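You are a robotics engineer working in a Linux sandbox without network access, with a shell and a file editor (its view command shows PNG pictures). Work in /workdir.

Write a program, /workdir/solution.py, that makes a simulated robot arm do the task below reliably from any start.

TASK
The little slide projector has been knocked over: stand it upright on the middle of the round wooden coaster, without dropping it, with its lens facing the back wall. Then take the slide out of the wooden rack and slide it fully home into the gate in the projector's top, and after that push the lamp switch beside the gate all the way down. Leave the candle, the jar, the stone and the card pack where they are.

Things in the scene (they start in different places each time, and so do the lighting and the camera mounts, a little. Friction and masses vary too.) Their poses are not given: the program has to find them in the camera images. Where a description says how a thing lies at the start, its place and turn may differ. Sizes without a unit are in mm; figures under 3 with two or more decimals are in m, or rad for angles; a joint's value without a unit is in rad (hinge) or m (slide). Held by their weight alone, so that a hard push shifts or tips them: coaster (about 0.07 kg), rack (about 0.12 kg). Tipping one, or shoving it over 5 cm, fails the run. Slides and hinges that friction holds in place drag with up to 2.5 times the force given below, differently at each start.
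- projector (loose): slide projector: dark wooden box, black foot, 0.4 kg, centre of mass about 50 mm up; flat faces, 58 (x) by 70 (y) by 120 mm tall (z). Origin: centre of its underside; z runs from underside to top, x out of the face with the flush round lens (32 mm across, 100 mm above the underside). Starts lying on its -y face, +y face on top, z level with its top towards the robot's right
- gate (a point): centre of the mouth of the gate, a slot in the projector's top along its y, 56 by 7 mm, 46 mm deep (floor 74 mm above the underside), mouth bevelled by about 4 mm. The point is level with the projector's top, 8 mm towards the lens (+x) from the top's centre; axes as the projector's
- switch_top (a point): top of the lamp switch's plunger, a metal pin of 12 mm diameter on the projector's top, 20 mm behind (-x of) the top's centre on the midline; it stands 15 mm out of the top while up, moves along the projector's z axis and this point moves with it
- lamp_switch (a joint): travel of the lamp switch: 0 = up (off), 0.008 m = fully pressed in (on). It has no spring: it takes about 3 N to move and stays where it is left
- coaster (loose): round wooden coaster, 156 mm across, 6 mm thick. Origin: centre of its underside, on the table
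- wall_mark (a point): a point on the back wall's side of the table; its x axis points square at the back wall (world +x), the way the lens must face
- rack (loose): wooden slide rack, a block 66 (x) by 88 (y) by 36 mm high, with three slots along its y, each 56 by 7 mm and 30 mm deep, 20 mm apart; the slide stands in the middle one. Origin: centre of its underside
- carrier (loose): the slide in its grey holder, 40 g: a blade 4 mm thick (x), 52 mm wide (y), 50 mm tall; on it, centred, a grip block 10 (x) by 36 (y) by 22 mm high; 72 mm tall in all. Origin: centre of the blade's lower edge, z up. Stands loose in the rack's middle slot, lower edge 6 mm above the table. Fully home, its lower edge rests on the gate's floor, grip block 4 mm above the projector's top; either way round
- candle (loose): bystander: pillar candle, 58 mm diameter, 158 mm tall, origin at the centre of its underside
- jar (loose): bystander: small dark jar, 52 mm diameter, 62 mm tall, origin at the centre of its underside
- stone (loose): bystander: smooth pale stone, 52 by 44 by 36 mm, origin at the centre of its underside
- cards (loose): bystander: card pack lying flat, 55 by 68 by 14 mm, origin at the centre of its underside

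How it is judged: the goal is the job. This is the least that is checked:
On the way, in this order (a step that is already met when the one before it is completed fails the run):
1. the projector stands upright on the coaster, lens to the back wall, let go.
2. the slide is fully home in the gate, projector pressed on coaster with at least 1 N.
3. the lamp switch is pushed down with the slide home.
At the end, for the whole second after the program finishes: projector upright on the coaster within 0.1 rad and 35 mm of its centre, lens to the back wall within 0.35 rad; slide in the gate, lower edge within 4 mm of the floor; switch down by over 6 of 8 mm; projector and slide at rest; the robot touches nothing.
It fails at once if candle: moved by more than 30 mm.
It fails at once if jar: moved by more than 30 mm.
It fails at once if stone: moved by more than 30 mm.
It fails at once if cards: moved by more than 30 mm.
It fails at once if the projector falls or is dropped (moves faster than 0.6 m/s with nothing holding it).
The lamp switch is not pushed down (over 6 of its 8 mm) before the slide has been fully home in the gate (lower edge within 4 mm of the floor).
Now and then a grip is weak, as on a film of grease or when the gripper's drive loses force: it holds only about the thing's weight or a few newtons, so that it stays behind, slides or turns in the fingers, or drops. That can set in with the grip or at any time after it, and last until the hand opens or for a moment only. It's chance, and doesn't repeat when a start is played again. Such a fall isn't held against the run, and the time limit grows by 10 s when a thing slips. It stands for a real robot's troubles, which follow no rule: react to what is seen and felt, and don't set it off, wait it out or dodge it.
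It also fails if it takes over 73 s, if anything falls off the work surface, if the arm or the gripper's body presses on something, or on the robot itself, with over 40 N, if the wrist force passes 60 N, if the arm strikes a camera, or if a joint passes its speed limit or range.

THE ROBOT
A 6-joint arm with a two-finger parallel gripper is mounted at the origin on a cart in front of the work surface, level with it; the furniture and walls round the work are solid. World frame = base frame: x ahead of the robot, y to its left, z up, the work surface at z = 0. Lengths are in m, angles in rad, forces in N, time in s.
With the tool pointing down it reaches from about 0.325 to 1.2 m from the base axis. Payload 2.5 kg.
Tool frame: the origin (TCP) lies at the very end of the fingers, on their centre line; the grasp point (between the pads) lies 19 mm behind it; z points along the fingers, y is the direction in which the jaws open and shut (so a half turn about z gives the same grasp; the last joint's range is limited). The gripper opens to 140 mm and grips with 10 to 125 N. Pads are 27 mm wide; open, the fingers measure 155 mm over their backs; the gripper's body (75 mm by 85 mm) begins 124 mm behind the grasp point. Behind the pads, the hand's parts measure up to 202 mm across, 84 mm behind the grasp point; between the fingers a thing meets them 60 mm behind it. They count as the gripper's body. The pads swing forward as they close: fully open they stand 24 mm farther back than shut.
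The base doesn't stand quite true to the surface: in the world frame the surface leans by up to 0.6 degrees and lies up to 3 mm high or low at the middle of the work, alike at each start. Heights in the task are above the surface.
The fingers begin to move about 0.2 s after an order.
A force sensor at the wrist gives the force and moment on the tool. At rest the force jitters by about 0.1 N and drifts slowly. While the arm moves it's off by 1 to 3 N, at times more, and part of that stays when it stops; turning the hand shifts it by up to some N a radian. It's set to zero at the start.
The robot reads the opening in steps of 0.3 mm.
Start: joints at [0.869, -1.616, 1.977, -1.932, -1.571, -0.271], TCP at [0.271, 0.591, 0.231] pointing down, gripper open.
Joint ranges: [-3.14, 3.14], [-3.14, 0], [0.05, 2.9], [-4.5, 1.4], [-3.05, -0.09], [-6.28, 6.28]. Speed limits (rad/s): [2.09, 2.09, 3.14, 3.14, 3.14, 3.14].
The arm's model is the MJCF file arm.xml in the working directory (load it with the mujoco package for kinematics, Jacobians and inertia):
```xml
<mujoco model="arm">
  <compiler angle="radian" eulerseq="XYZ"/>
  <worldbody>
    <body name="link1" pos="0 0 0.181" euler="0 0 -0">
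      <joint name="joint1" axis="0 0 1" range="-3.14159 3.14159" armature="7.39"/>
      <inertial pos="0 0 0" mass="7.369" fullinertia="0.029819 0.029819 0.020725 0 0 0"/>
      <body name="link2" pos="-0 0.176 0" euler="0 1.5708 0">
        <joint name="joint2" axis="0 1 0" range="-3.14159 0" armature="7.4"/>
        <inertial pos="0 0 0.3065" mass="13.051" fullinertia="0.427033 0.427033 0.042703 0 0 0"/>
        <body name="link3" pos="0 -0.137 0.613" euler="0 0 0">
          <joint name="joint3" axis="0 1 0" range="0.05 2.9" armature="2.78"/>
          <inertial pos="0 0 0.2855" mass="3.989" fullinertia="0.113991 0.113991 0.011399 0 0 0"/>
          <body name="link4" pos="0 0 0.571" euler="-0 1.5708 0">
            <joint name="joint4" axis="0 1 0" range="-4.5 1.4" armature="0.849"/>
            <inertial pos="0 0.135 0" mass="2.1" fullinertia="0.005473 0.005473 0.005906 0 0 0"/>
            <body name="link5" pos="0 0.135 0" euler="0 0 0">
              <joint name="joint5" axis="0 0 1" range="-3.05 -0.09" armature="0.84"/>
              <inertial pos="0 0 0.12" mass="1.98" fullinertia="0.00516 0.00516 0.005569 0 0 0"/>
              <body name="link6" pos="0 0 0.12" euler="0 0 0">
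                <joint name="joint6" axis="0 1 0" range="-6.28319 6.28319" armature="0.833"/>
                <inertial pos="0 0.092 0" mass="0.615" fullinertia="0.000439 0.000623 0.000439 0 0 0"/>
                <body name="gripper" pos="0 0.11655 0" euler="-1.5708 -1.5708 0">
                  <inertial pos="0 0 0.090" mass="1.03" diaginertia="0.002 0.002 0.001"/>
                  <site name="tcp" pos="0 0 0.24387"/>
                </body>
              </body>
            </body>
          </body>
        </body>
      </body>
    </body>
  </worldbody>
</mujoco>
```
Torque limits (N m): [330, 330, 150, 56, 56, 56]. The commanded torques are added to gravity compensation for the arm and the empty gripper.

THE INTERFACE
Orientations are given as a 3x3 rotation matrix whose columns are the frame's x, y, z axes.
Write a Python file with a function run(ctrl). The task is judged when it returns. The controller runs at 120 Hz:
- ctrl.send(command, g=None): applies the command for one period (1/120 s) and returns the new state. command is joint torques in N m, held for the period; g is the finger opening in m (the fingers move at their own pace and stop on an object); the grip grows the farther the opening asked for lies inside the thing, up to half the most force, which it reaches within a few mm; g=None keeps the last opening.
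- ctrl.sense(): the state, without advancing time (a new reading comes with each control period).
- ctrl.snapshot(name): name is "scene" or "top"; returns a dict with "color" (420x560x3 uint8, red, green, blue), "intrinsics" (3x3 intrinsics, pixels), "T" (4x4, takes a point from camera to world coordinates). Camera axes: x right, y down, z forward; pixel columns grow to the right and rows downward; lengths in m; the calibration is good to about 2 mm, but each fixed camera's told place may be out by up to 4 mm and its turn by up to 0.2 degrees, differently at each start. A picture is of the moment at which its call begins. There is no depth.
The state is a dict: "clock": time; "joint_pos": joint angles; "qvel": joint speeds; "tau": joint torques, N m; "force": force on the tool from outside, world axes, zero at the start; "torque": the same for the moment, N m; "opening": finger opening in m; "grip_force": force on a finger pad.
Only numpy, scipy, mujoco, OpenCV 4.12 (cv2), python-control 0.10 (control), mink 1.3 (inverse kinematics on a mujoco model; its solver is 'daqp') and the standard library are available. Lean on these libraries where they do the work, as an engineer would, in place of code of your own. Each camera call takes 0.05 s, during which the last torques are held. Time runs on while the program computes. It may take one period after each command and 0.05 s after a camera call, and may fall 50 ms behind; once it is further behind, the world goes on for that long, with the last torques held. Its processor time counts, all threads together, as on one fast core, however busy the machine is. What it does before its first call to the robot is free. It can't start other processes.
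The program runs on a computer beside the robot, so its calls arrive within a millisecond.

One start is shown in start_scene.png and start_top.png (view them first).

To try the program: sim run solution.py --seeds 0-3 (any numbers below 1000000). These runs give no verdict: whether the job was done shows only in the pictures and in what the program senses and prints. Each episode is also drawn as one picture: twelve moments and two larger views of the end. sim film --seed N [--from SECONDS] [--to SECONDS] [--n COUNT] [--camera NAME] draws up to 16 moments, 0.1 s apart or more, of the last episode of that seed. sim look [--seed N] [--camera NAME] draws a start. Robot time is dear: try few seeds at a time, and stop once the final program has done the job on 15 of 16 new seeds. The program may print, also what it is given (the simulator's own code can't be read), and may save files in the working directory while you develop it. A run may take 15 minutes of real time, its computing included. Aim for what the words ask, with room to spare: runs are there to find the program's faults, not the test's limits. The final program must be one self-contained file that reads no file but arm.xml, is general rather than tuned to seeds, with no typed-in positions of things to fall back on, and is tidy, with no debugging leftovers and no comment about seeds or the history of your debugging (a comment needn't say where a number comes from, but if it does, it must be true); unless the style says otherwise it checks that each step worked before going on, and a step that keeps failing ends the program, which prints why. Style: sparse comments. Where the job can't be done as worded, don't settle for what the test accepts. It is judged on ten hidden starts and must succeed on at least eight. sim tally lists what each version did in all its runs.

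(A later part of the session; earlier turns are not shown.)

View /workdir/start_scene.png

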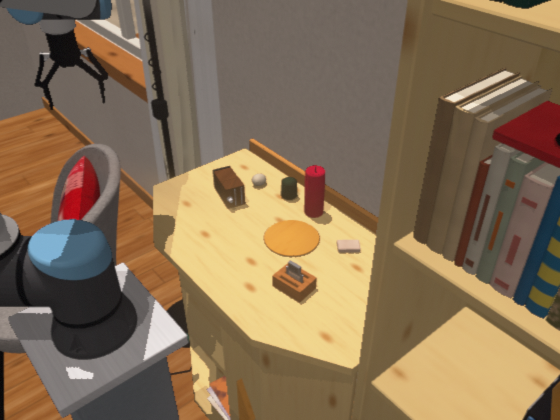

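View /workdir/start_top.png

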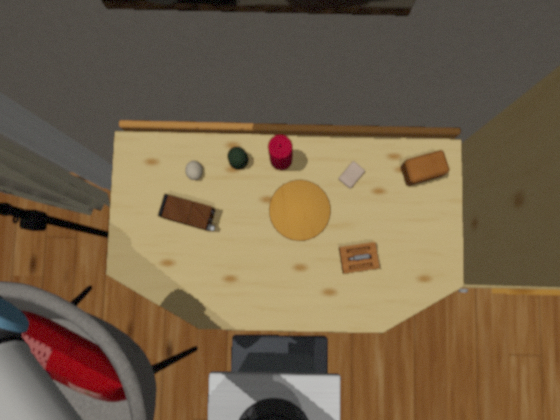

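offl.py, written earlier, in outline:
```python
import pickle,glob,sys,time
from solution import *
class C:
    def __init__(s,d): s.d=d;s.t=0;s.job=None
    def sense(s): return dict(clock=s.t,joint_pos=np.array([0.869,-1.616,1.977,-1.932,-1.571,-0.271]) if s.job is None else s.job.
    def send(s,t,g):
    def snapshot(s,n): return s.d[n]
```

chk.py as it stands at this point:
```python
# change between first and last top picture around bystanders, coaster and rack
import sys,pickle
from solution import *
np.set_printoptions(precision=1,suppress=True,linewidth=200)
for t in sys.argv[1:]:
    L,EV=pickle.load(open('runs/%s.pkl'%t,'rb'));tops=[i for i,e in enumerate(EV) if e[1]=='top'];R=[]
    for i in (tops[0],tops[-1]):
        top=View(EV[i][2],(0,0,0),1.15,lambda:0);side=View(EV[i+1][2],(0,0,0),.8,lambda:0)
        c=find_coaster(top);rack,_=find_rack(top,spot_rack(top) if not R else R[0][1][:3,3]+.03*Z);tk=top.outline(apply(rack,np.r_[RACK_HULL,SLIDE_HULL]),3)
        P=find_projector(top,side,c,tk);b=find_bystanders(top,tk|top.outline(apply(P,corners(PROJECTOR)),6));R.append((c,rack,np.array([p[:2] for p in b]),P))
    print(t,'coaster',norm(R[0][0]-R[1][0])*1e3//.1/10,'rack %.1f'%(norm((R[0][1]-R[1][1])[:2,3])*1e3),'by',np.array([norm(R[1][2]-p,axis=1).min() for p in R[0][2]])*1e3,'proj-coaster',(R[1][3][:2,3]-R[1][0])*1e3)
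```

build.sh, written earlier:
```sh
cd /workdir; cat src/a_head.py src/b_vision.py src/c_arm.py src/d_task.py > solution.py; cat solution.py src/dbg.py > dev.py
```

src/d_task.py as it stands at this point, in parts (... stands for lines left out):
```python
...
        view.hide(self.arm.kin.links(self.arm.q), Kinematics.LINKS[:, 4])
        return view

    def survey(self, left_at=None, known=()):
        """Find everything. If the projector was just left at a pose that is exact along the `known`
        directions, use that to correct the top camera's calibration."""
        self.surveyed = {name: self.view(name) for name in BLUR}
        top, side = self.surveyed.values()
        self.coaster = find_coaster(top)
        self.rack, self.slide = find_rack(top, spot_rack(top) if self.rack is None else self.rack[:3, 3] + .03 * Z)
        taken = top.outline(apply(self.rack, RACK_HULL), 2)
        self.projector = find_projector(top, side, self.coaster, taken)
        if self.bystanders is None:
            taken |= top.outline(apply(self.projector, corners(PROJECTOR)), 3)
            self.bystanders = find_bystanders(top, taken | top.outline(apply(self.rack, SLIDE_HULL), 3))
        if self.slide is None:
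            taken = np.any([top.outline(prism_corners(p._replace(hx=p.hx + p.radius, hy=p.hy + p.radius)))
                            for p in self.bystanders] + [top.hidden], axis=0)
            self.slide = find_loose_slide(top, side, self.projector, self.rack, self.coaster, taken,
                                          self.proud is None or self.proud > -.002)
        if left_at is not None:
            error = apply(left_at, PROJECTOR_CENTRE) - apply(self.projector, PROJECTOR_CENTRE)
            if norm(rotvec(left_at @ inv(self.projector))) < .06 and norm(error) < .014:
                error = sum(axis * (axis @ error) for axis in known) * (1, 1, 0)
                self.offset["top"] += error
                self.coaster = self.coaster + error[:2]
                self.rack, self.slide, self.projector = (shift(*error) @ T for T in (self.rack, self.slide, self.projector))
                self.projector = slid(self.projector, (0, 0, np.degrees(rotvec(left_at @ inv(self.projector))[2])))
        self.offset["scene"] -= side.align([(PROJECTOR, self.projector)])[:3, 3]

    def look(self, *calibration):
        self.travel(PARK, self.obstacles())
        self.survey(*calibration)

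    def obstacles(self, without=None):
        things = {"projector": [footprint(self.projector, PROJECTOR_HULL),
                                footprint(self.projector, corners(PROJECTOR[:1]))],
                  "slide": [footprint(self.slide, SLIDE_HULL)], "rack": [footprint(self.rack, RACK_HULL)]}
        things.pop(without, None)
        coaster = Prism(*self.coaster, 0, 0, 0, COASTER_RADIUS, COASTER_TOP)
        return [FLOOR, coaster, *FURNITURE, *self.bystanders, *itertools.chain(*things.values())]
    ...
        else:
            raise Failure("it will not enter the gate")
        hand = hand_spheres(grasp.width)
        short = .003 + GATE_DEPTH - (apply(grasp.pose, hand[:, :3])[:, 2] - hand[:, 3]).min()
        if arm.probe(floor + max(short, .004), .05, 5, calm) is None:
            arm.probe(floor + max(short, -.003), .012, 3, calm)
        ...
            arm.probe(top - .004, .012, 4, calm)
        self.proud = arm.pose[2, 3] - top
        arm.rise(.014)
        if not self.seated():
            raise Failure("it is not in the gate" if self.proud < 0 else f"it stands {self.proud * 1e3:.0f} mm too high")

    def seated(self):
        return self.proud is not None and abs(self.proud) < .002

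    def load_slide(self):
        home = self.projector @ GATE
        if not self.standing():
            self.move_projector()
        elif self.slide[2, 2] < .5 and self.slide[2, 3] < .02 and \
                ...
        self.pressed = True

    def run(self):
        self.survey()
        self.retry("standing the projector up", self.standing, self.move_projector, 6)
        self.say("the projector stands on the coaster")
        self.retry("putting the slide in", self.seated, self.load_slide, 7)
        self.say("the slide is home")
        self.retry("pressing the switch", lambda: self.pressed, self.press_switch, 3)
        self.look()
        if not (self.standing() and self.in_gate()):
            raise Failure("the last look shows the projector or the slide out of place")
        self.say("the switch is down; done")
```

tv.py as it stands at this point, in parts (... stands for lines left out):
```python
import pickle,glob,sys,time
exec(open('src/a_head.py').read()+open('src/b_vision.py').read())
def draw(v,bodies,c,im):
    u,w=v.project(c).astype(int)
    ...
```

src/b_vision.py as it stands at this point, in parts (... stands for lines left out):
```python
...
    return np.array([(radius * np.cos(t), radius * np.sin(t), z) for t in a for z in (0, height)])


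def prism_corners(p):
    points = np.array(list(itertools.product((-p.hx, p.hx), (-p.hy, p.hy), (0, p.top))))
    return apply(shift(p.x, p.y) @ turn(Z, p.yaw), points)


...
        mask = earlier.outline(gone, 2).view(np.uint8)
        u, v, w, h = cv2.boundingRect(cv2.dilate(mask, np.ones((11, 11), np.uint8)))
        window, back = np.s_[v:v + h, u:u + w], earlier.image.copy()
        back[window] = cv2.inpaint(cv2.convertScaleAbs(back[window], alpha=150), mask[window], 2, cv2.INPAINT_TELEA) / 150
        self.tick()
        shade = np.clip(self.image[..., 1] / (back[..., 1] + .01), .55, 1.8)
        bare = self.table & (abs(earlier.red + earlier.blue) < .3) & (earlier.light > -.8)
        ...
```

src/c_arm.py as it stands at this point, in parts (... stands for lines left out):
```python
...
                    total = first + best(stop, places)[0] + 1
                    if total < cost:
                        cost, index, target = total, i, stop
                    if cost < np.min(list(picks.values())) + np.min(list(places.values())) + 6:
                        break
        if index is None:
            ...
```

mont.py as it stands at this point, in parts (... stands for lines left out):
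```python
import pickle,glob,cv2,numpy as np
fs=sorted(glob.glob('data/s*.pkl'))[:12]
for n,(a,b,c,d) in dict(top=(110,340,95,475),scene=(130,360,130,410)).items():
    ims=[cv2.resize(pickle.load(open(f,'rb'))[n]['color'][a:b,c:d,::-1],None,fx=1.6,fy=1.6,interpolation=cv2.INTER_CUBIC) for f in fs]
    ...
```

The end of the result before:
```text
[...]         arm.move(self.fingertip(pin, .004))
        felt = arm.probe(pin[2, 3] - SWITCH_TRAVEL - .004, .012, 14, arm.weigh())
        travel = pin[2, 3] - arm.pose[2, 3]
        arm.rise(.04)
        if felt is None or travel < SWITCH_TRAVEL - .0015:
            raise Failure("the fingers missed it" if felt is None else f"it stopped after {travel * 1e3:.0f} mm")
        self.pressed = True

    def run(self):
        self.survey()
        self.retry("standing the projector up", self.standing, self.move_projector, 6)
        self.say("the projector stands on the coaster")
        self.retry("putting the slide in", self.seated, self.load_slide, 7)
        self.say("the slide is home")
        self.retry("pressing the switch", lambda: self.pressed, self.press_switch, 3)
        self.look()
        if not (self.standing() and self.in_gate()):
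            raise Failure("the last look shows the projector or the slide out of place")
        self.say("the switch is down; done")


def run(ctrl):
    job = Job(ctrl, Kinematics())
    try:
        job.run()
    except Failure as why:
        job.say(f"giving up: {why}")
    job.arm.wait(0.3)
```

```bash
cd /workdir; python - <<'E'
s=open('src/d_task.py').read()
a=s.index("    def survey(");b=s.index("    def obstacles(")
s=s[:a]+'''    def survey(self, left_at=None, known=()):
        """Find everything, and align the scene camera with the top one."""
        self.surveyed = {name: self.view(name) for name in BLUR}
        top, side = self.surveyed.values()
        self.coaster = find_coaster(top)
        self.rack, slide = find_rack(top, spot_rack(top) if self.rack is None else self.rack[:3, 3] + .03 * Z)
        taken = top.outline(apply(self.rack, RACK_HULL), 2)
        self.projector = find_projector(top, side, self.coaster, taken)
        if self.bystanders is None:
            taken |= top.outline(apply(self.projector, corners(PROJECTOR)), 3)
            self.bystanders = find_bystanders(top, taken | top.outline(apply(self.rack, SLIDE_HULL), 3))
        if slide is None:
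            taken = np.any([top.hidden, *(top.outline(prism_corners(p)) for p in self.bystanders)], axis=0)
            slide = find_loose_slide(top, side, self.projector, self.rack, self.coaster, taken,
                                     maybe_in_gate=self.proud is None or self.proud > -.002)
        self.slide = slide
        if left_at is not None:
            self.calibrate(left_at, known)
        self.offset["scene"] -= side.align([(PROJECTOR, self.projector)])[:3, 3]

    def calibrate(self, left_at, known):
        """Correct the top camera by the pose the projector was left at, which is exact along `known`."""
        error = apply(left_at, PROJECTOR_CENTRE) - apply(self.projector, PROJECTOR_CENTRE)
        twist = rotvec(left_at @ inv(self.projector))
        if norm(twist) < .06 and norm(error) < .014:
            error = sum(axis * (axis @ error) for axis in known) * (1, 1, 0)
            self.offset["top"] += error
            self.coaster = self.coaster + error[:2]
            self.rack, self.slide = shift(*error) @ self.rack, shift(*error) @ self.slide
            self.projector = slid(self.projector, (*error[:2] * 1e3, np.degrees(twist[2])))

    def look(self, *calibration):
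        self.travel(PARK, self.obstacles())
        self.survey(*calibration)

'''+s[b:]
s=s.replace('''        self.survey()
        self.retry(''','''        try:
            self.survey()
        except Failure as why:
            self.say(f"{why}; looking again")
            self.travel(PARK, [FLOOR, *FURNITURE])
            self.rack = self.bystanders = None
            self.survey()
        self.retry(''')
s=s.replace('''        if not self.seated():
            raise Failure("it is not in the gate" if self.proud < 0 else f"it stands {self.proud * 1e3:.0f} mm too high")
''','''        if not self.seated():
            raise Failure(f"it stands {self.proud * 1e3:.0f} mm high" if self.proud > 0 else "it is not in the gate")
''')
s=s.replace('''    def load_slide(self):
''','''    def load_slide(self):
        """One step towards a seated slide, chosen by what was last seen and felt."""
''')
s=s.replace('''        short = .003''','''        # How far short of home the pads would come down on the projector.
        short = .003''')
open('src/d_task.py','w').write(s)
s=open('src/b_vision.py').read()
s=s.replace("itertools.product((-p.hx, p.hx), (-p.hy, p.hy), (0, p.top))","itertools.product((-x, x), (-y, y), (0, p.top))").replace("def prism_corners(p):\n","def prism_corners(p):\n    x, y = p.hx + p.radius, p.hy + p.radius\n")
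s=s.replace("""        back[window] = cv2.inpaint(cv2.convertScaleAbs(back[window], alpha=150), mask[window], 2, cv2.INPAINT_TELEA) / 150
""","""        patch = cv2.convertScaleAbs(back[window], alpha=150)
        back[window] = cv2.inpaint(patch, mask[window], 2, cv2.INPAINT_TELEA) / 150
""")
open('src/b_vision.py','w').write(s)
s=open('src/c_arm.py').read()
s=s.replace("if cost < np.min(list(picks.values())) + np.min(list(places.values())) + 6:","if not places or cost < min(picks.values()) + min(places.values()) + 6:")
open('src/c_arm.py','w').write(s)
E
sh build.sh; cat src/b_vision.py | sed -n '60,420p'; cat > rk.py <<'E'
from offl import *
r=[]
for f in sorted(glob.glob('data/s*.pkl')):
    c,j=mk(f);top=j.surveyed['top'];b=top.outline(apply(j.slide,BLOCK.quads[-1]));B=[(SLIDE_IN_RACK,j.slide),(RACK,j.rack)]
    r.append(((top.blue[b]>.1).mean(),top.gain(B)-top.gain(B[1:])))
print(np.sort(np.array(r)*[100,1],0)[:6])
E
python rk.py
```

```bash
cd /workdir; cat src/c_arm.py; python chk.py 8550
```

```text

def cylinder(radius, height):
    a = np.linspace(0, 2 * np.pi, 32, endpoint=False)
    return np.array([(radius * np.cos(t), radius * np.sin(t), z) for t in a for z in (0, height)])


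def prism_corners(p):
    x, y = p.hx + p.radius, p.hy + p.radius
    points = np.array(list(itertools.product((-x, x), (-y, y), (0, p.top))))
    return apply(shift(p.x, p.y) @ turn(Z, p.yaw), points)


class View:
    """One picture. `tick` is called often during long computations to keep the arm served."""

    # Brightness counts less than hue, so that shadows disturb little.
    WEIGH = np.array([[.1, .1, .1], [1, -1, 0], [0, -1, 1]], np.float32).T

    def __init__(self, shot, offset, blur, tick, earlier=None):
        self.K, self.T = shot["intrinsics"], shift(*offset) @ BASE @ shot["T"]
        self.to_camera, self.blur, self.tick = inv(self.T), blur, tick
        image = shot["color"].astype(np.float32)
        self.shape = image.shape[:2]
        self.table = self.outline(TABLE) & ~self.outline(prism_corners(FURNITURE[-1]), 3)
        self.hidden = np.zeros(self.shape, bool)
        self.backdrop = None
        self.coarse = image[::4, ::4] + 1
        if earlier is None:
            self.white = np.median(self.coarse[self.table[::4, ::4]], axis=0)
            r, g, _ = cv2.split(cv2.blur(image / self.white, (3, 3)))
            candle = self.table & (r > 1.5 * g + 0.1)  # has next to no green of its own
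            self.haze = 0.9 * float(np.percentile(g[candle], 2)) if candle.any() else 0.0
        else:
            self.white = earlier.white * np.median(self.coarse / earlier.coarse, axis=(0, 1))
            self.haze = earlier.haze
        self.image = np.maximum(image / self.white - self.haze, 0) / (1 - self.haze)
        tick()
        smooth = cv2.GaussianBlur(self.image, (0, 0), 0.7)
        r, g, b = cv2.split(np.log(smooth + (0.06 + 0.7 * self.haze)))
        self.red, self.blue, self.light = r - g, b - g, np.log(smooth[..., 1] + 0.06)
        tick()

    def project(self, points):
        p = apply(self.to_camera, np.asarray(points)) @ self.K.T
        return p[..., :2] / p[..., 2:]

    def ground(self, pixel, z):
        ray = self.T[:3, :3] @ np.linalg.solve(self.K, [*pixel, 1.0])
        return self.T[:3, 3] + ray * (z - self.T[2, 3]) / ray[2]

    def outline(self, points, grow=0):
        mask = np.zeros(self.shape, np.uint8)
        hull = cv2.convexHull(np.round(self.project(points) * 16).astype(np.int32))
        cv2.fillConvexPoly(mask, hull, 1, shift=4)
        if grow:
            cv2.polylines(mask, [hull], True, 1, 2 * grow, shift=4)
        return mask > 0

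    def hide(self, centres, radii):
        """Leave out what lies behind these spheres."""
        mask = np.zeros(self.shape, np.uint8)
        depths = apply(self.to_camera, centres)[:, 2]
        for (u, v), r in zip(self.project(centres), radii * self.K[0, 0] / depths):
            cv2.circle(mask, (round(u), round(v)), int(r + 2.5), 1, -1)
        self.hidden |= mask > 0

    def set_backdrop(self, earlier, gone):
        """Take the background from an earlier view, less the points `gone`, with today's shadows."""
        mask = earlier.outline(gone, 2).view(np.uint8)
        u, v, w, h = cv2.boundingRect(cv2.dilate(mask, np.ones((11, 11), np.uint8)))
        window, back = np.s_[v:v + h, u:u + w], earlier.image.copy()
        patch = cv2.convertScaleAbs(back[window], alpha=150)
        back[window] = cv2.inpaint(patch, mask[window], 2, cv2.INPAINT_TELEA) / 150
        self.tick()
        shade = np.clip(self.image[..., 1] / (back[..., 1] + .01), .55, 1.8)
        bare = self.table & (abs(earlier.red + earlier.blue) < .3) & (earlier.light > -.8)
        self.backdrop = back * np.where(bare, shade, 1)[..., None]
        self.hidden |= earlier.hidden

    def densest(self, mask, size, z):
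        density = cv2.blur((mask & self.table).astype(np.float32), (size, size))
        return self.ground(cv2.minMaxLoc(cv2.blur(density, (size, size)))[3], z)

    def match(self, evidence, hull, attitude, near, yaws=(0,), reach=18):
        """Best pose near a point for a silhouette; evidence is 1 for the thing, -1 against it."""
        u, v = np.round(self.project(near)).astype(int)
        half = int(np.ptp(self.project(hull + near), axis=0).max() * .7) + 8
        size = half + reach
        patch = cv2.getRectSubPix(np.float32(evidence), (2 * size + 1,) * 2, (int(u), int(v)))
        best = -np.inf, None
        for yaw in yaws:
            pose = shift(*near[:2]) @ turn(Z, yaw) @ attitude
            shape = self.outline(apply(pose, hull)).view(np.uint8)
            shape = np.float32(cv2.getRectSubPix(shape, (2 * half + 1,) * 2, (int(u), int(v))))
            _, score, _, at = cv2.minMaxLoc(cv2.matchTemplate(patch, shape, cv2.TM_CCORR))
            if score > best[0]:
                move = self.ground((u + at[0] - reach, v + at[1] - reach), near[2]) - self.ground((u, v), near[2])
                best = score, shift(*move) @ pose, score / shape.sum()
            self.tick()
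        return best

    def render(self, bodies, pixels):
        """Blurred share of each pixel that each visible face covers; bodies are listed front first."""
        quads, counts, colours, opacity = [], [], [], []
        for parts, pose in bodies:
            eye = (self.T[:3, 3] - pose[:3, 3]) @ pose[:3, :3]
            for part in sorted(parts, key=lambda p: abs(np.clip(eye[2], *p.span) - eye[2])):
                seen = ((eye - part.quads[:, 0]) * part.normals).sum(1) > 0
                quads.append(apply(pose, part.quads[seen]))
                counts.append(seen.sum())
                colours += [part.colour] * counts[-1]
                opacity += [part.opacity / 4] * counts[-1]
        uv = self.project(np.concatenate(quads))
        edge = np.roll(uv, -1, 1) - uv
        normal = edge[..., ::-1] * (1, -1) / (norm(edge, axis=2, keepdims=True) + 1e-9)
        lines = np.float32(np.dstack([normal, -(normal * uv).sum(2)]) * 0.85 / self.blur)
        t = np.tanh(lines @ pixels)
        cover = np.maximum(t[:, 0] + t[:, 2], 0) * np.maximum(t[:, 1] + t[:, 3], 0) * np.float32(opacity)[:, None]
        rest = np.ones(pixels.shape[1], np.float32)
        for faces in np.split(cover, np.cumsum(counts)[:-1]):
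            faces *= rest
            rest = np.maximum(rest - faces.sum(0), 0)
        return cover, rest, np.float32(colours)

    def sample(self, bodies, grow):
        """The pixels round the bodies, their colours, and a guess at what lies behind them."""
        points = [apply(pose, part.quads.reshape(-1, 3)) for parts, pose in bodies for part in parts]
        mask = self.outline(np.concatenate(points), grow)
        u, v, w, h = cv2.boundingRect(mask.view(np.uint8))
        u, v = max(u - 8, 0), max(v - 8, 0)
        window = np.s_[v:v + h + 16, u:u + w + 16]
        image, mask, hidden = self.image[window], mask[window], self.hidden[window]
        rows, cols = np.nonzero(mask & ~hidden)
        pixels = np.float32([cols + u, rows + v, np.ones(len(rows))])
        if self.backdrop is not None:
            return pixels, image[rows, cols], self.backdrop[window][rows, cols]
        known = np.dstack([image, np.ones_like(image[..., 0])]) * ~(mask | hidden)[..., None]
        spread = cv2.GaussianBlur(known, (0, 0), 2) + 1e-3 * cv2.blur(known, (41, 41)) + 1e-9
        return pixels, image[rows, cols], spread[rows, cols, :3] / spread[rows, cols, 3:]

    def explain(self, bodies, sample, weight=1.0, strict=False):
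        """Colour errors per pixel. Each face takes its best colour, or only its best shade if `strict`."""
        pixels, seen, behind = sample
        cover, rest, colours = self.render(bodies, pixels)
        seen = seen - rest[:, None] * behind
        weighted = cover * weight
        found = np.linalg.solve(weighted @ cover.T + np.eye(len(cover), dtype=np.float32),
                                weighted @ seen + 0.7 * colours)
        if strict:
            shade = (found * colours).sum(1) / (colours * colours).sum(1)
            found = colours * np.clip(shade, 0.25, 1.6)[:, None]
        self.tick()
        return (seen - cover.T @ found) @ self.WEIGH

    def misfits(self, bodies, grow=3):
        """How badly the picture round the bodies is explained without them and with them."""
        sample = self.sample(bodies, grow)
        return [np.log1p((e ** 2).sum(1) / 0.08 ** 2).sum() for e in
                ((sample[1] - sample[2]) @ self.WEIGH, self.explain(bodies, sample, strict=True))]

    def gain(self, bodies):
        return np.subtract(*self.misfits(bodies))

    def align(self, bodies):
        """The move across the line of sight that lays the bodies onto their picture."""
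        def move(x):
            return shift(*self.T[:3, :2] @ x / 1e3)
        return move(fit([self], lambda x: [(parts, move(x) @ pose) for parts, pose in bodies], 2, (6, 3)))


def fit(views, build, count, grows=(5, 3, 3)):
    """The `count` parameters (mm or degrees) for which the bodies build(x) match the pictures."""
    x = np.zeros(count)
    for grow in grows:
        terms = []
        for view in views:
            sample = view.sample(build(x), grow)
            terms.append((view, sample, 1 / (1 + (view.explain(build(x), sample) ** 2).sum(1) / 0.12 ** 2)))

        def errors(x):
            found = [(v.explain(build(x), s, w) * np.sqrt(w)[:, None]).ravel() for v, s, w in terms]
            return np.concatenate(found + [0.002 * x])

        def slopes(x):
            base = errors(x)
            return np.transpose([(errors(x + step) - base) / 0.1 for step in 0.1 * np.eye(count)])

        x = least_squares(errors, x, slopes, method="lm", max_nfev=4, x_scale=1.0).x
    return x


def signed(mask):
    return np.where(mask, np.float32(1), np.float32(-1))


def grown(mask, size):
    return cv2.dilate(mask.view(np.uint8), np.ones((size, size), np.uint8)) > 0


def is_candle(top):
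    return (top.red > .4) & (top.red + top.blue > .55)


def is_wood(top):
    return (top.red > .15) & (top.blue < -.08) & (top.red + top.blue > -.1) & top.table


def is_grey(top):
    return (top.blue > .1) & (top.red < .25) & top.table


def find_round(top, mask, radius, height, name, unsure=False):
    near = top.densest(mask, int(radius * 600), height / 2)
    evidence = np.where(unsure & ~mask, 0, signed(mask))
    _, pose, share = top.match(evidence, cylinder(radius, height), UPRIGHT, near, reach=26)
    if share < -0.4:
        raise Failure(f"cannot find the {name}")
    return pose[:2, 3]


def find_coaster(top):
    orange = (top.blue < -.27) & (top.red + top.blue < -.08) & top.table
    return find_round(top, orange, COASTER_RADIUS, COASTER_TOP, "coaster", top.light < -.9)


def find_bystanders(top, taken):
    """Prisms round candle, jar, stone and cards, grown for the camera's error."""
    candle = find_round(top, is_candle(top), .029, .158, "candle")
    jar = find_round(top, (top.red < .1) & (top.light < -.8) & ~taken, .026, .062, "jar")
    found = [Prism(*candle, 0, 0, 0, .037, .168), Prism(*jar, 0, 0, 0, .034, .066)]
    pale = (top.blue > .12) & (top.red < .25) & (top.light > -.9) & top.table & ~taken
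    pale = cv2.morphologyEx(pale.view(np.uint8), cv2.MORPH_OPEN, np.ones((5, 5), np.uint8))
    for contour in cv2.findContours(pale, cv2.RETR_EXTERNAL, cv2.CHAIN_APPROX_SIMPLE)[0]:
        if cv2.contourArea(contour) > 80:
            a, b, c, _ = (top.ground(p, .02) for p in cv2.boxPoints(cv2.minAreaRect(contour)))
            found.append(Prism(*(a + c)[:2] / 2, heading(b - a), norm(b - a) / 2, norm(c - b) / 2, .008, .038))
    return found


def support(point, coaster):
    return COASTER_TOP if norm(point[:2] - coaster) < COASTER_RADIUS else 0.0


def is_dark_wood(view, red=.17, light=-.85):
    return (view.red > red) & (view.blue > -.3) & (view.blue < .15) & (view.light < light) & ~is_candle(view)


def find_projector(top, side, coaster, taken):
    taken = taken | grown(cv2.erode(is_candle(top).view(np.uint8), np.ones((7, 7), np.uint8)), 15)
    grid = np.array(list(itertools.product(np.arange(.27, .75, .005), np.arange(-.46, .42, .005), [.05])))

    def density(view, mask):
        view.tick()
        spread = cv2.GaussianBlur(np.float32(mask), (0, 0), 6)
        return cv2.remap(spread, np.float32(view.project(grid))[None], None, cv2.INTER_LINEAR)[0]

    # Glare can pale its upper face, but not its sides as well.
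    free = top.table & ~taken
    near = grid[np.argmax(density(top, is_dark_wood(top) & free) + density(side, is_dark_wood(side))
                          * density(top, (top.red + top.blue > .03) & (top.light < -.2) & free))]
    u, v = np.round(top.project(near)).astype(int)
    red, light = (np.median(image[v - 8:v + 9, u - 8:u + 9]) for image in (top.red, top.light))
    dark = is_dark_wood(top, np.clip(.55 * red, .06, .17), np.clip(.6 * light, -.85, -.2)) & ~taken
    dark |= grown(dark & top.table, 19) & (top.red + top.blue > .11) & (top.light < -.15) & ~taken  # its fittings
    dark = cv2.morphologyEx(dark.view(np.uint8), cv2.MORPH_CLOSE, np.ones((7, 7), np.uint8)) > 0
    evidence = signed(dark) * np.where(top.table & ~taken, 1, 0.3)
    lift, yaws = shift(z=support(near, coaster)), np.radians(np.arange(0, 180, 10))
    rough = [top.match(evidence, PROJECTOR_HULL, lift @ attitude, near, yaws) for attitude in (ON_SIDE, ON_BACK)]
    rough += [top.match(evidence, PROJECTOR_HULL, lift, near, yaws[:9] + yaw) for yaw in (-np.pi / 4, np.pi / 4)]
    most = max(score for score, _, _ in rough)
    if most < 200:
        raise Failure("cannot find the projector")
    options = []
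    for score, pose, _ in rough:
        if score > 0.75 * most:
            pose = slid(pose, fit([top], lambda x: [(PROJECTOR[-2:], slid(pose, x))], 3, (4,)))
            move = side.align([(PROJECTOR[-2:], pose)])
            for variant in (pose @ half for half in HALF_TURNS):
                if variant[2, 2] > -.5:
                    gain = top.gain([(PROJECTOR, variant)]) + side.gain([(PROJECTOR, move @ variant)])
                    as_at_start = variant[2, 1] > .9 and variant[1, 2] < 0
                    options.append((gain + 100 * as_at_start, variant))
    pose = max(options, key=lambda o: o[0])[1]
    return slid(pose, fit([top], lambda x: [(PROJECTOR, slid(pose, x))], 3, (3, 3)))


def spot_rack(top):
    """Roughly where the rack is: wood on all sides of a strip of grey."""
    wood = cv2.blur(np.float32(is_wood(top)), (23, 23))
    grey = cv2.GaussianBlur(np.float32(is_grey(top) & (top.blue < .7)), (0, 0), 3)
    return top.ground(cv2.minMaxLoc(np.maximum(wood - .3, 0) * grey)[3], .06)


def find_rack(top, near):
    """The rack's pose, and the slide's if it stands in the rack."""
    evidence = signed(is_wood(top) | is_grey(top)) * np.where(top.table, 1, 0.3)
    _, rough, share = top.match(evidence, RACK_HULL, UPRIGHT, near, np.radians(np.arange(-90, 90, 6)))
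    if share < -0.1:
        raise Failure("cannot find the rack")

    def build(x, slot=0.0):
        rack = slid(rough, x)
        return [(SLIDE_IN_RACK, rack @ shift(slot + x[3] / 1e3, x[4] / 1e3, .006)), (RACK, rack)]

    rough = slid(rough, fit([top], lambda x: build([*x, 0, 0]), 3, (4,)))
    slot = max((0, -.02, .02), key=lambda s: top.gain(build(np.zeros(5), s)))
    bodies = build(fit([top], lambda x: build(x, slot), 5, (3, 3)), slot)
    slide, rack = bodies[0][1], bodies[1][1]
    block = top.outline(apply(slide, BLOCK.quads[-1]))
    standing = (top.blue[block] > .1).mean() > .6 and top.gain(bodies) > top.gain(bodies[1:])
    return rack, slide if standing else None


def find_loose_slide(top, side, projector, rack, coaster, taken, maybe_in_gate):
    """The slide's pose when it is out of the rack: in the gate, or lying flat."""
    body = [(PROJECTOR, projector)]
    seated = [([BLOCK], projector @ GATE)]
    move = side.align(body)
    better = sum(view.gain([(p, m @ T) for p, T in seated + body]) - view.gain([(p, m @ T) for p, T in body])
                           for view, m in ((top, UPRIGHT), (side, move)))
    if maybe_in_gate and better > 0:
        return projector @ GATE
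    fittings = [top.outline(apply(projector, corners([part])), 2) for part in PROJECTOR[:4]]
    taken = np.any([taken, *fittings], axis=0)
    grey = is_grey(top) & ~taken
    near = top.densest(grey, 19, .01)
    height = support(near, coaster)
    for pose, hull in ((rack, RACK_HULL), (projector, PROJECTOR_HULL)):
        lid = apply(pose, hull[hull[:, 2] == hull[:, 2].max()])
        u, v = np.round(top.project(near)).astype(int)
        if top.outline(lid)[v, u]:
            height = lid[0, 2]
            near = top.ground((u, v), height)
    evidence = np.where(grey, 1, -0.4 * ~taken)
    score, rough, _ = top.match(evidence, SLIDE_HULL, shift(z=height) @ FLAT, near, np.radians(np.arange(0, 360, 12)))
    if score < 100:
        raise Failure("cannot find the slide")
    options = []
    for quarter in range(4):
        pose = about(apply(rough, SLIDE_CENTRE), turn(Z, quarter * np.pi / 2)) @ rough
        pose = slid(pose, fit([top], lambda x: [(SLIDE, slid(pose, x))], 3))
        options.append((top.gain([(SLIDE, pose)]), pose))
    return max(options, key=lambda o: o[0])[1]


def find_in_hand(views, parts, tool, grasp, sideways=(0,)):
    """The grasp as it is now, if the thing may have slid and turned between the flat pads."""
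    down = -tool[2, [0, 2]]

    def moved(x):
        return grasp @ inv(about(GRASP_POINT, shift(x[0] / 1e3, 0, x[1] / 1e3) @ turn(Y, np.radians(x[2]))))

    def bodies(x):
        return [(parts, tool @ inv(moved(x)))]

    def gain(x):
        return sum(view.gain(bodies(x)) for view in views)

    guesses = [np.array([*(sag * down + (aside, 0)), angle])
               for sag in (-12, 0, 12, 24) for aside in sideways for angle in range(-60, 61, 12)]
    starts = [np.zeros(3), *sorted(guesses, key=gain)[-2:]]
[[ 81.1 147.5]
 [ 82.8 153.7]
 [ 83.5 154.6]
 [ 83.5 164.2]
 [ 84.3 180.9]
 [ 84.5 182.1]]
```

```text
# ---------------------------------------------------------------- the arm

DT = 1 / 120
SPEED_LIMITS = np.array([2.09, 2.09, 3.14, 3.14, 3.14, 3.14])
FLIP = turn(Z, np.pi)


def swing(opening):
    """How far the pads stand behind the TCP at this opening."""
    return 0.1 - np.sqrt(0.01 - (opening / 2 - 0.005) ** 2)


@functools.lru_cache
def hand_spheres(opening):
    """Rows of x, y, z, radius in the tool frame, from the pads up to the wrist."""
    h, tip = opening / 2, -swing(opening)
    spheres = [(0, 0, z, .05) for z in np.arange(-.18, -.40, -.035)]
    for side in (-1, 1):
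        spheres += [(x, side * (h + .004), tip - z, .004)
                    for x in (-.0095, 0, .0095) for z in np.arange(.004, .06, .012)]
        spheres += [(0, side * y, z, .024) for y, z in np.linspace((h + .012, tip - .08), (.046, -.165), 4)]
    return np.array(spheres)


def line(a, b, bow=(0, 0, 0)):
    """Poses from a to b, on a path that may bow out sideways."""
    w, d = rotvec(b @ inv(a)), b[:3, 3] - a[:3, 3]
    s = np.linspace(0, 1, 4 + int(max((norm(d) + norm(bow)) / .02, norm(w) / .07)))[:, None]
    poses = np.tile(np.eye(4), (len(s), 1, 1))
    poses[:, :3, :3] = Rotation.from_rotvec(s * w).as_matrix() @ a[:3, :3]
    poses[:, :3, 3] = a[:3, 3] + s * d + 4 * s * (1 - s) * bow
    return poses


def nearest_flip(pose, other):
    return pose if np.trace(pose[:3, :3].T @ other[:3, :3]) >= np.trace((pose @ FLIP)[:3, :3].T @ other[:3, :3]) \
        else pose @ FLIP


class Kinematics:
    # Spheres round upper arm, forearm and wrist: body, centre, radius.
    LINKS = np.array([(2, 0, 0, z, .07) for z in np.linspace(0, .613, 9)]
                     + [(3, 0, 0, z, .052) for z in np.linspace(0, .571, 10)]
                     + [(4, 0, y, 0, .052) for y in (-.025, .02, .07)]
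                     + [(5, 0, 0, z, .052) for z in (-.02, .03, .07)])

    def __init__(self):
        self.model = mujoco.MjModel.from_xml_path("arm.xml")
        self.model.opt.gravity[:] = 0
        self.data = mujoco.MjData(self.model)

    def jacobian(self, q):
        self.forward(q)
        jacobian = np.zeros((6, 6))
        mujoco.mj_comPos(self.model, self.data)
        mujoco.mj_jacSite(self.model, self.data, jacobian[:3], jacobian[3:], 0)
        return jacobian

    def forward(self, q):
        self.data.qpos[:] = q
        mujoco.mj_kinematics(self.model, self.data)
        T = np.eye(4)
        T[:3, :3], T[:3, 3] = self.data.site_xmat[0].reshape(3, 3), self.data.site_xpos[0]
        return BASE @ T

    def inverse(self, pose, q):
        """Joint angles for the pose on the branch of q, or None."""
        quat, spin = np.zeros(4), np.zeros(3)
        for _ in range(25):
            now = self.forward(q)
            move = pose[:3, 3] - now[:3, 3]
            mujoco.mju_mat2Quat(quat, (pose[:3, :3] @ now[:3, :3].T).ravel())
            mujoco.mju_quat2Vel(spin, quat, 1)
            step = np.linalg.solve(self.jacobian(q), np.r_[move @ BASE[:3, :3], spin @ BASE[:3, :3]])
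            size = abs(step).max()
            q = q + step / max(1, size / .5)
            if size < 1e-3:
                low, high = self.model.jnt_range.T
                return q if np.all((q > low + .05) & (q < high - .05)) and np.sin(q[4]) < -.25 else None
        return None

    def links(self, q):
        self.forward(q)
        body = self.LINKS[:, 0].astype(int)
        axes = self.data.xmat[body].reshape(-1, 3, 3)
        return apply(BASE, self.data.xpos[body] + np.einsum("nij,nj->ni", axes, self.LINKS[:, 1:4]))

    def torque(self, q, speed, acceleration):
        self.data.qpos[:], self.data.qvel[:] = q, speed
        mujoco.mj_forward(self.model, self.data)
        torque = np.zeros(6)
        mujoco.mj_mulM(self.model, self.data, torque, acceleration)
        return torque + self.data.qfrc_bias


class Arm:
    """Computed-torque servo, with timed and force-guarded moves."""

    BANDWIDTH = 25.0

    def __init__(self, ctrl, kin):
        self.ctrl, self.kin = ctrl, kin
        self.state = ctrl.sense()
        self.q = self.state["joint_pos"].copy()
        self.speed, self.integral, self.force = np.zeros(6), np.zeros(6), np.zeros(3)
        self.jaws = self.opening
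        self.press = 0.0  # if set, the hand bears down with this force instead of keeping its height
        self.served = time.process_time()

    @property
    def pose(self):
        return self.kin.forward(self.q)

    @property
    def opening(self):
        return self.state["opening"]

    @property
    def holding(self):
        return self.jaws == 0 and self.opening > .0005

    def step(self, q):
        w, speed = self.BANDWIDTH, (q - self.q) / DT
        error, lag = self.q - self.state["joint_pos"], (speed + self.speed) / 2 - self.state["qvel"]
        bearing = 0
        if self.press:
            jacobian = self.kin.jacobian(self.state["joint_pos"])
            vertical = np.outer(inv(jacobian)[:, 2], jacobian[2])
            error, lag, bearing = error - vertical @ error, lag - .75 * vertical @ lag, -self.press * jacobian[2]
        self.integral = np.clip(self.integral + 4 * error * DT, -.004, .004)
        acceleration = (speed - self.speed) / DT + w * w * (error + self.integral) + 1.6 * w * lag
        torque = self.kin.torque(self.state["joint_pos"], self.state["qvel"], acceleration)
        self.state = self.ctrl.send(torque + bearing, self.jaws)
        self.q, self.speed, self.served = q, speed, time.process_time()
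        self.force += 0.1 * (self.state["force"] - self.force)

    def tick(self):
        """Hold still for a period if computing has nearly used one up."""
        if time.process_time() - self.served > 0.7 * DT:
            self.step(self.q)

    def wait(self, seconds):
        for _ in range(round(seconds / DT)):
            self.step(self.q)

    def weigh(self):
        self.wait(0.2)
        return self.force.copy()

    def set_jaws(self, opening):
        """Open or shut, and wait until the fingers have stopped."""
        self.jaws = opening
        self.wait(0.25)
        for _ in range(30):
            before = self.opening
            self.wait(0.07)
            if abs(self.opening - before) < 2e-4:
                break

    def solve(self, poses, q):
        path = []
        for pose in poses:
            q = self.kin.inverse(pose, q)
            if q is None or path and abs(q - path[-1]).max() > .35:
                return None
            path.append(q)
            self.tick()
        return np.array(path)

    def follow(self, path, pace=1.0, alarm=lambda: False):
        """Run a joint path from rest to rest. Brakes and fails on a knock, or if alarm() gives a Failure."""
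        reach = norm(np.diff([self.kin.forward(q)[:3, 3] for q in path], axis=0), axis=1)
        sweep = norm(np.diff(path, axis=0) / SPEED_LIMITS, 4, axis=1)
        knots = np.r_[0, np.cumsum(np.hypot(1.7 * reach, 2.2 * sweep) + 1e-6)]
        duration = max(.25, np.sqrt(.85 * knots[-1]), knots[-1]) / pace
        spline = CubicSpline(knots / knots[-1], path)
        s, rate, why, calm = 0.0, 1.0, None, norm(self.force)
        while s < 1 and rate > 0:
            s = min(s + rate * DT / duration, 1)
            self.step(spline(s ** 3 * (10 - 15 * s + 6 * s * s)))
            why = why or alarm() or (norm(self.force) > calm + 12 and Failure("the hand met something"))
            if why:
                rate -= DT / 0.15
        self.step(self.q)
        if why:
            raise why

    def move(self, pose, pace=1.0, alarm=lambda: False):
        path = self.solve(line(self.pose, pose), self.q)
        if path is None:
            raise Failure("a pose is out of reach")
        self.follow(path, pace, alarm)

    def rise(self, distance, pace=1.0):
        self.move(shift(z=distance) @ self.pose, pace)

    def rub(self, move, force):
        """Move sideways while bearing down."""
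        self.press = force
        try:
            self.wait(0.2)
            self.move(shift(*move) @ self.pose, 0.3)
        finally:
            self.press, self.q = 0.0, self.state["joint_pos"].copy()

    def probe(self, lowest, speed, limit, calm):
        """Lower the TCP to the height `lowest`; returns the extra force if it passes `limit` first."""
        pose, v = self.pose, 0.0
        while pose[2, 3] > lowest + 1e-5:
            left = pose[2, 3] - lowest
            v = min(speed, v + 0.4 * DT, np.sqrt(0.8 * left))
            pose = shift(z=-min(v * DT, left)) @ pose
            q = self.kin.inverse(pose, self.q)
            if q is None:
                raise Failure("a pose is out of reach")
            self.step(q)
            if self.state["force"][2] - calm[2] > limit:
                v, self.speed, felt = 0.0, np.zeros(6), -calm
                for _ in range(8):  # a contact lasts, a rattle does not
                    self.step(q)
                    felt = felt + self.state["force"] / 8
                if felt[2] > 0.7 * limit:
                    self.q = self.state["joint_pos"].copy()
                    return felt
        self.step(self.q)
        return None


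# ---------------------------------------------------------------- planning

# The tool's pose in the thing's frame; the finger openings to hold it, to approach it and to let it go.
Grasp = namedtuple("Grasp", "pose width opening release cost")


def tool_at(point, jaw_axis, lean):
    """The tool with its TCP at the point, leaning from straight down about its jaw axis."""
    T = np.eye(4)
    T[:3, :3] = np.transpose([np.cross(jaw_axis, -Z), jaw_axis, -Z])
    return shift(*point) @ turn(jaw_axis, np.radians(lean)) @ T


def surface_points(hull, count):
    return np.array(list(itertools.product(*np.linspace(hull.min(0), hull.max(0), count).T)))


def projector_grasps():
    """Grasps above the centre of mass, as deep as the finger links allow."""
    grasps, points = [], np.r_[surface_points(PROJECTOR_HULL, 25), corners(PROJECTOR)]
    for (axis, width), lean, height in itertools.product(
            ((X, .058), (Y, .070)), (0, 20, -20, 28, -28, 36, -36, 45, -45, 54, -54, 62, -62, 70, -70, 90, -90),
            (.055, .08, .095)):
        tool = tool_at((0, 0, height), axis, lean) @ shift(z=.019)
        local = apply(inv(tool), points)
        depth = -local[abs(local[:, 0]) < .02, 2].min()
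        cost = (min(abs(abs(lean) - a) for a in (0, 45, 90)) / 40) ** 2 + .1 * (axis is Y)
        cost += 16 * abs(height - (.055 if abs(lean) == 90 else .08))
        grasps.append(Grasp(tool @ shift(z=min(0, .072 - depth)), width, width + .032, width + .032, cost))
    return grasps


def slide_grasps(flat):
    if not flat:
        return [Grasp(tool_at((0, 0, .054 + abs(lean) * 1e-4), X, lean), .010, .036, .021, abs(lean) / 15)
                for lean in (0, 12, -12, 24, -24)]
    # Across the grip block, with the pads' lowest corner just clear of the table.
    grasps = []
    for lean in (22, 28, 35, 45, 55, 90):
        for side in (1, -1):
            corner = (-.0035 * side, 0, .0625 if lean < 90 else .080)
            tool = tool_at(corner, Y, side * lean) @ shift(x=-.0135 * side, z=swing(.036))
            grasps.append(Grasp(tool, .036, .066, .058, abs(lean - 35) / 40))
    return grasps


def footprint(pose, hull):
    along = next(axis for axis in pose[:3, :3].T if abs(axis[2]) < .5)
    yaw = heading(along)
    points = apply(turn(Z, -yaw) @ pose, hull)
    centre = apply(turn(Z, yaw), (points.min(0) + points.max(0)) / 2)
    return Prism(*centre[:2], yaw, *np.ptp(points, axis=0)[:2] / 2, 0, points[:, 2].max())


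def gaps(centres, radii, prisms):
    """The gap between a set of spheres and each prism, for any number of such sets."""
    x, y, yaw, hx, hy, radius, top = np.array(prisms, float).T
    dx, dy = centres[..., 0, None] - x, centres[..., 1, None] - y
    u = abs(dx * np.cos(yaw) + dy * np.sin(yaw)) - hx
    v = abs(dy * np.cos(yaw) - dx * np.sin(yaw)) - hy
    out = np.hypot(np.maximum(u, 0), np.maximum(v, 0)) + np.minimum(np.maximum(u, v), 0) - radius
    up = centres[..., 2, None] - top
    distance = np.hypot(np.maximum(out, 0), np.maximum(up, 0)) + np.minimum(np.maximum(out, up), 0)
    return (distance - radii[:, None]).min(-2)


def placed(poses, spheres):
    return spheres[:, :3] @ np.swapaxes(poses[..., :3, :3], -1, -2) + poses[..., None, :3, 3]


class Planner:
    """Chooses grasps and paths that keep clear of the obstacles: prisms, table and coaster first."""

    def __init__(self, arm):
        self.arm, self.kin = arm, arm.kin
        self.home = self.kin.inverse(nearest_flip(tool_at((.45, 0, .15), X, 0), arm.pose), arm.q)

    def arm_gaps(self, q, obstacles):
        self.arm.tick()
        links, radii = self.kin.links(q), self.kin.LINKS[:, 4]
        hand = hand_spheres(.09)
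        centres = apply(self.kin.forward(q), hand[:, :3])
        own = norm(centres[:, None] - links[:17], axis=2) - hand[:, 3, None] - radii[:17]
        base = gaps(centres, hand[:, 3], [Prism(0, 0, 0, 0, 0, .11, .28)])
        return np.r_[gaps(links[3:], radii[3:] + .004, obstacles), own.min(), base]

    def crowding(self, tool, openings, obstacles):
        """0 for a hand pose with room all round; infinite if it collides or is out of reach."""
        self.arm.tick()
        spheres = np.concatenate([hand_spheres(opening) for opening in openings])
        room = gaps(placed(tool, spheres), spheres[:, 3], obstacles)
        if room.min() < 0:
            return np.inf
        q = self.home + heading(tool[:3, 3] - .35 * tool[:3, 2]) * np.eye(6)[0]
        q = self.kin.inverse(nearest_flip(tool, self.kin.forward(q)), q)
        if q is None:
            return np.inf
        room = np.r_[room[2:], self.arm_gaps(q, obstacles)]
        return np.inf if room.min() < 0 else 3 * (np.clip(1 - room / .025, 0, 1) ** 2).sum()

    def usable(self, pose, grasps, obstacles, picking=False):
        """The cost of each grasp, by index, that works on a thing at this pose."""
        costs = {i: self.crowding(pose @ g.pose, (g.width, g.opening if picking else g.release), obstacles)
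                 for i, g in grasps.items() if (pose @ g.pose)[2, 2] < -.3}
        return {i: cost for i, cost in costs.items() if cost < np.inf}

    def transfer(self, start, goals, grasps, stops, obstacles):
        """A grasp and the pose to put the thing in: a goal, or a stop from which a goal can be reached."""
        grasps = dict(enumerate(grasps))
        picks = self.usable(start, grasps, obstacles, picking=True)
        if not picks:
            raise Failure("there is no room to grasp it")

        def best(pose, others):
            costs = self.usable(pose, {i: grasps[i] for i in others}, obstacles)
            return min(((cost + others[i] + grasps[i].cost, i) for i, cost in costs.items()), default=(np.inf, None))

        cost, index, target = min((best(goal, picks) + (goal,) for goal in goals), key=lambda o: o[0])
        if cost > 4 and stops:
            places = [self.usable(goal, grasps, obstacles) for goal in goals]
            places = {i: min(p.get(i, np.inf) for p in places) for i in set().union(*places)}
            for stop in stops:
                first, i = best(stop, picks)
                if first < np.inf:
                    total = first + best(stop, places)[0] + 1
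                    if total < cost:
                        cost, index, target = total, i, stop
                    if not places or cost < min(picks.values()) + min(places.values()) + 6:
                        break
        if index is None:
            raise Failure("there is no room to put it down")
        return grasps[index], target

    def route(self, goal, obstacles, load=None, margin=.012):
        """Joint paths up, across and down to the goal, as low as is clear."""
        arm, start = self.arm, self.arm.pose
        spheres = np.r_[hand_spheres(arm.opening), hand_spheres(arm.jaws if load is None else arm.opening)]
        if load is not None:
            spheres = np.r_[spheres, np.c_[load, np.zeros(len(load))]]
        goals = [goal]
        if load is None:  # either way round will do: the nearer, unless that winds up the last joint
            goals = [nearest_flip(goal, start), nearest_flip(goal, start) @ FLIP]
            direct = arm.solve(line(start, goals[0]), arm.q)
            if direct is not None and abs(direct[-1, 5]) > 2.6:
                goals.reverse()
        detours = sorted(itertools.product(np.arange(.04, .34, .02), (0, -.06, -.12, .06)),
                         key=lambda d: d[0] + .5 * abs(d[1]))
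        for spare, end in itertools.product((margin, .002), goals):
            for height, bow in detours:
                a, b = (shift(z=max(0, height - T[2, 3])) @ T for T in (start, end))
                across = line(a, b, bow * X)
                arm.tick()
                if gaps(placed(across[[0, -1]], spheres), spheres[:, 3], obstacles).min() < spare or \
                        gaps(placed(across, spheres), spheres[:, 3], obstacles).min() < spare:
                    continue
                paths, q = [], arm.q
                for poses in (line(start, a), across, line(b, end)):
                    if q is not None and not np.allclose(poses[0], poses[-1], atol=1e-5):
                        paths.append(arm.solve(poses, q))
                        q = None if paths[-1] is None else paths[-1][-1]
                if q is not None and all(self.arm_gaps(q, obstacles).min() > 0 for p in paths for q in p[1:]):
                    return paths
        raise Failure("there is no clear path")


8550 coaster 0.0 rack 0.0 by [0.  0.  3.7 0.4] proj-coaster [2.6 0.3]
```

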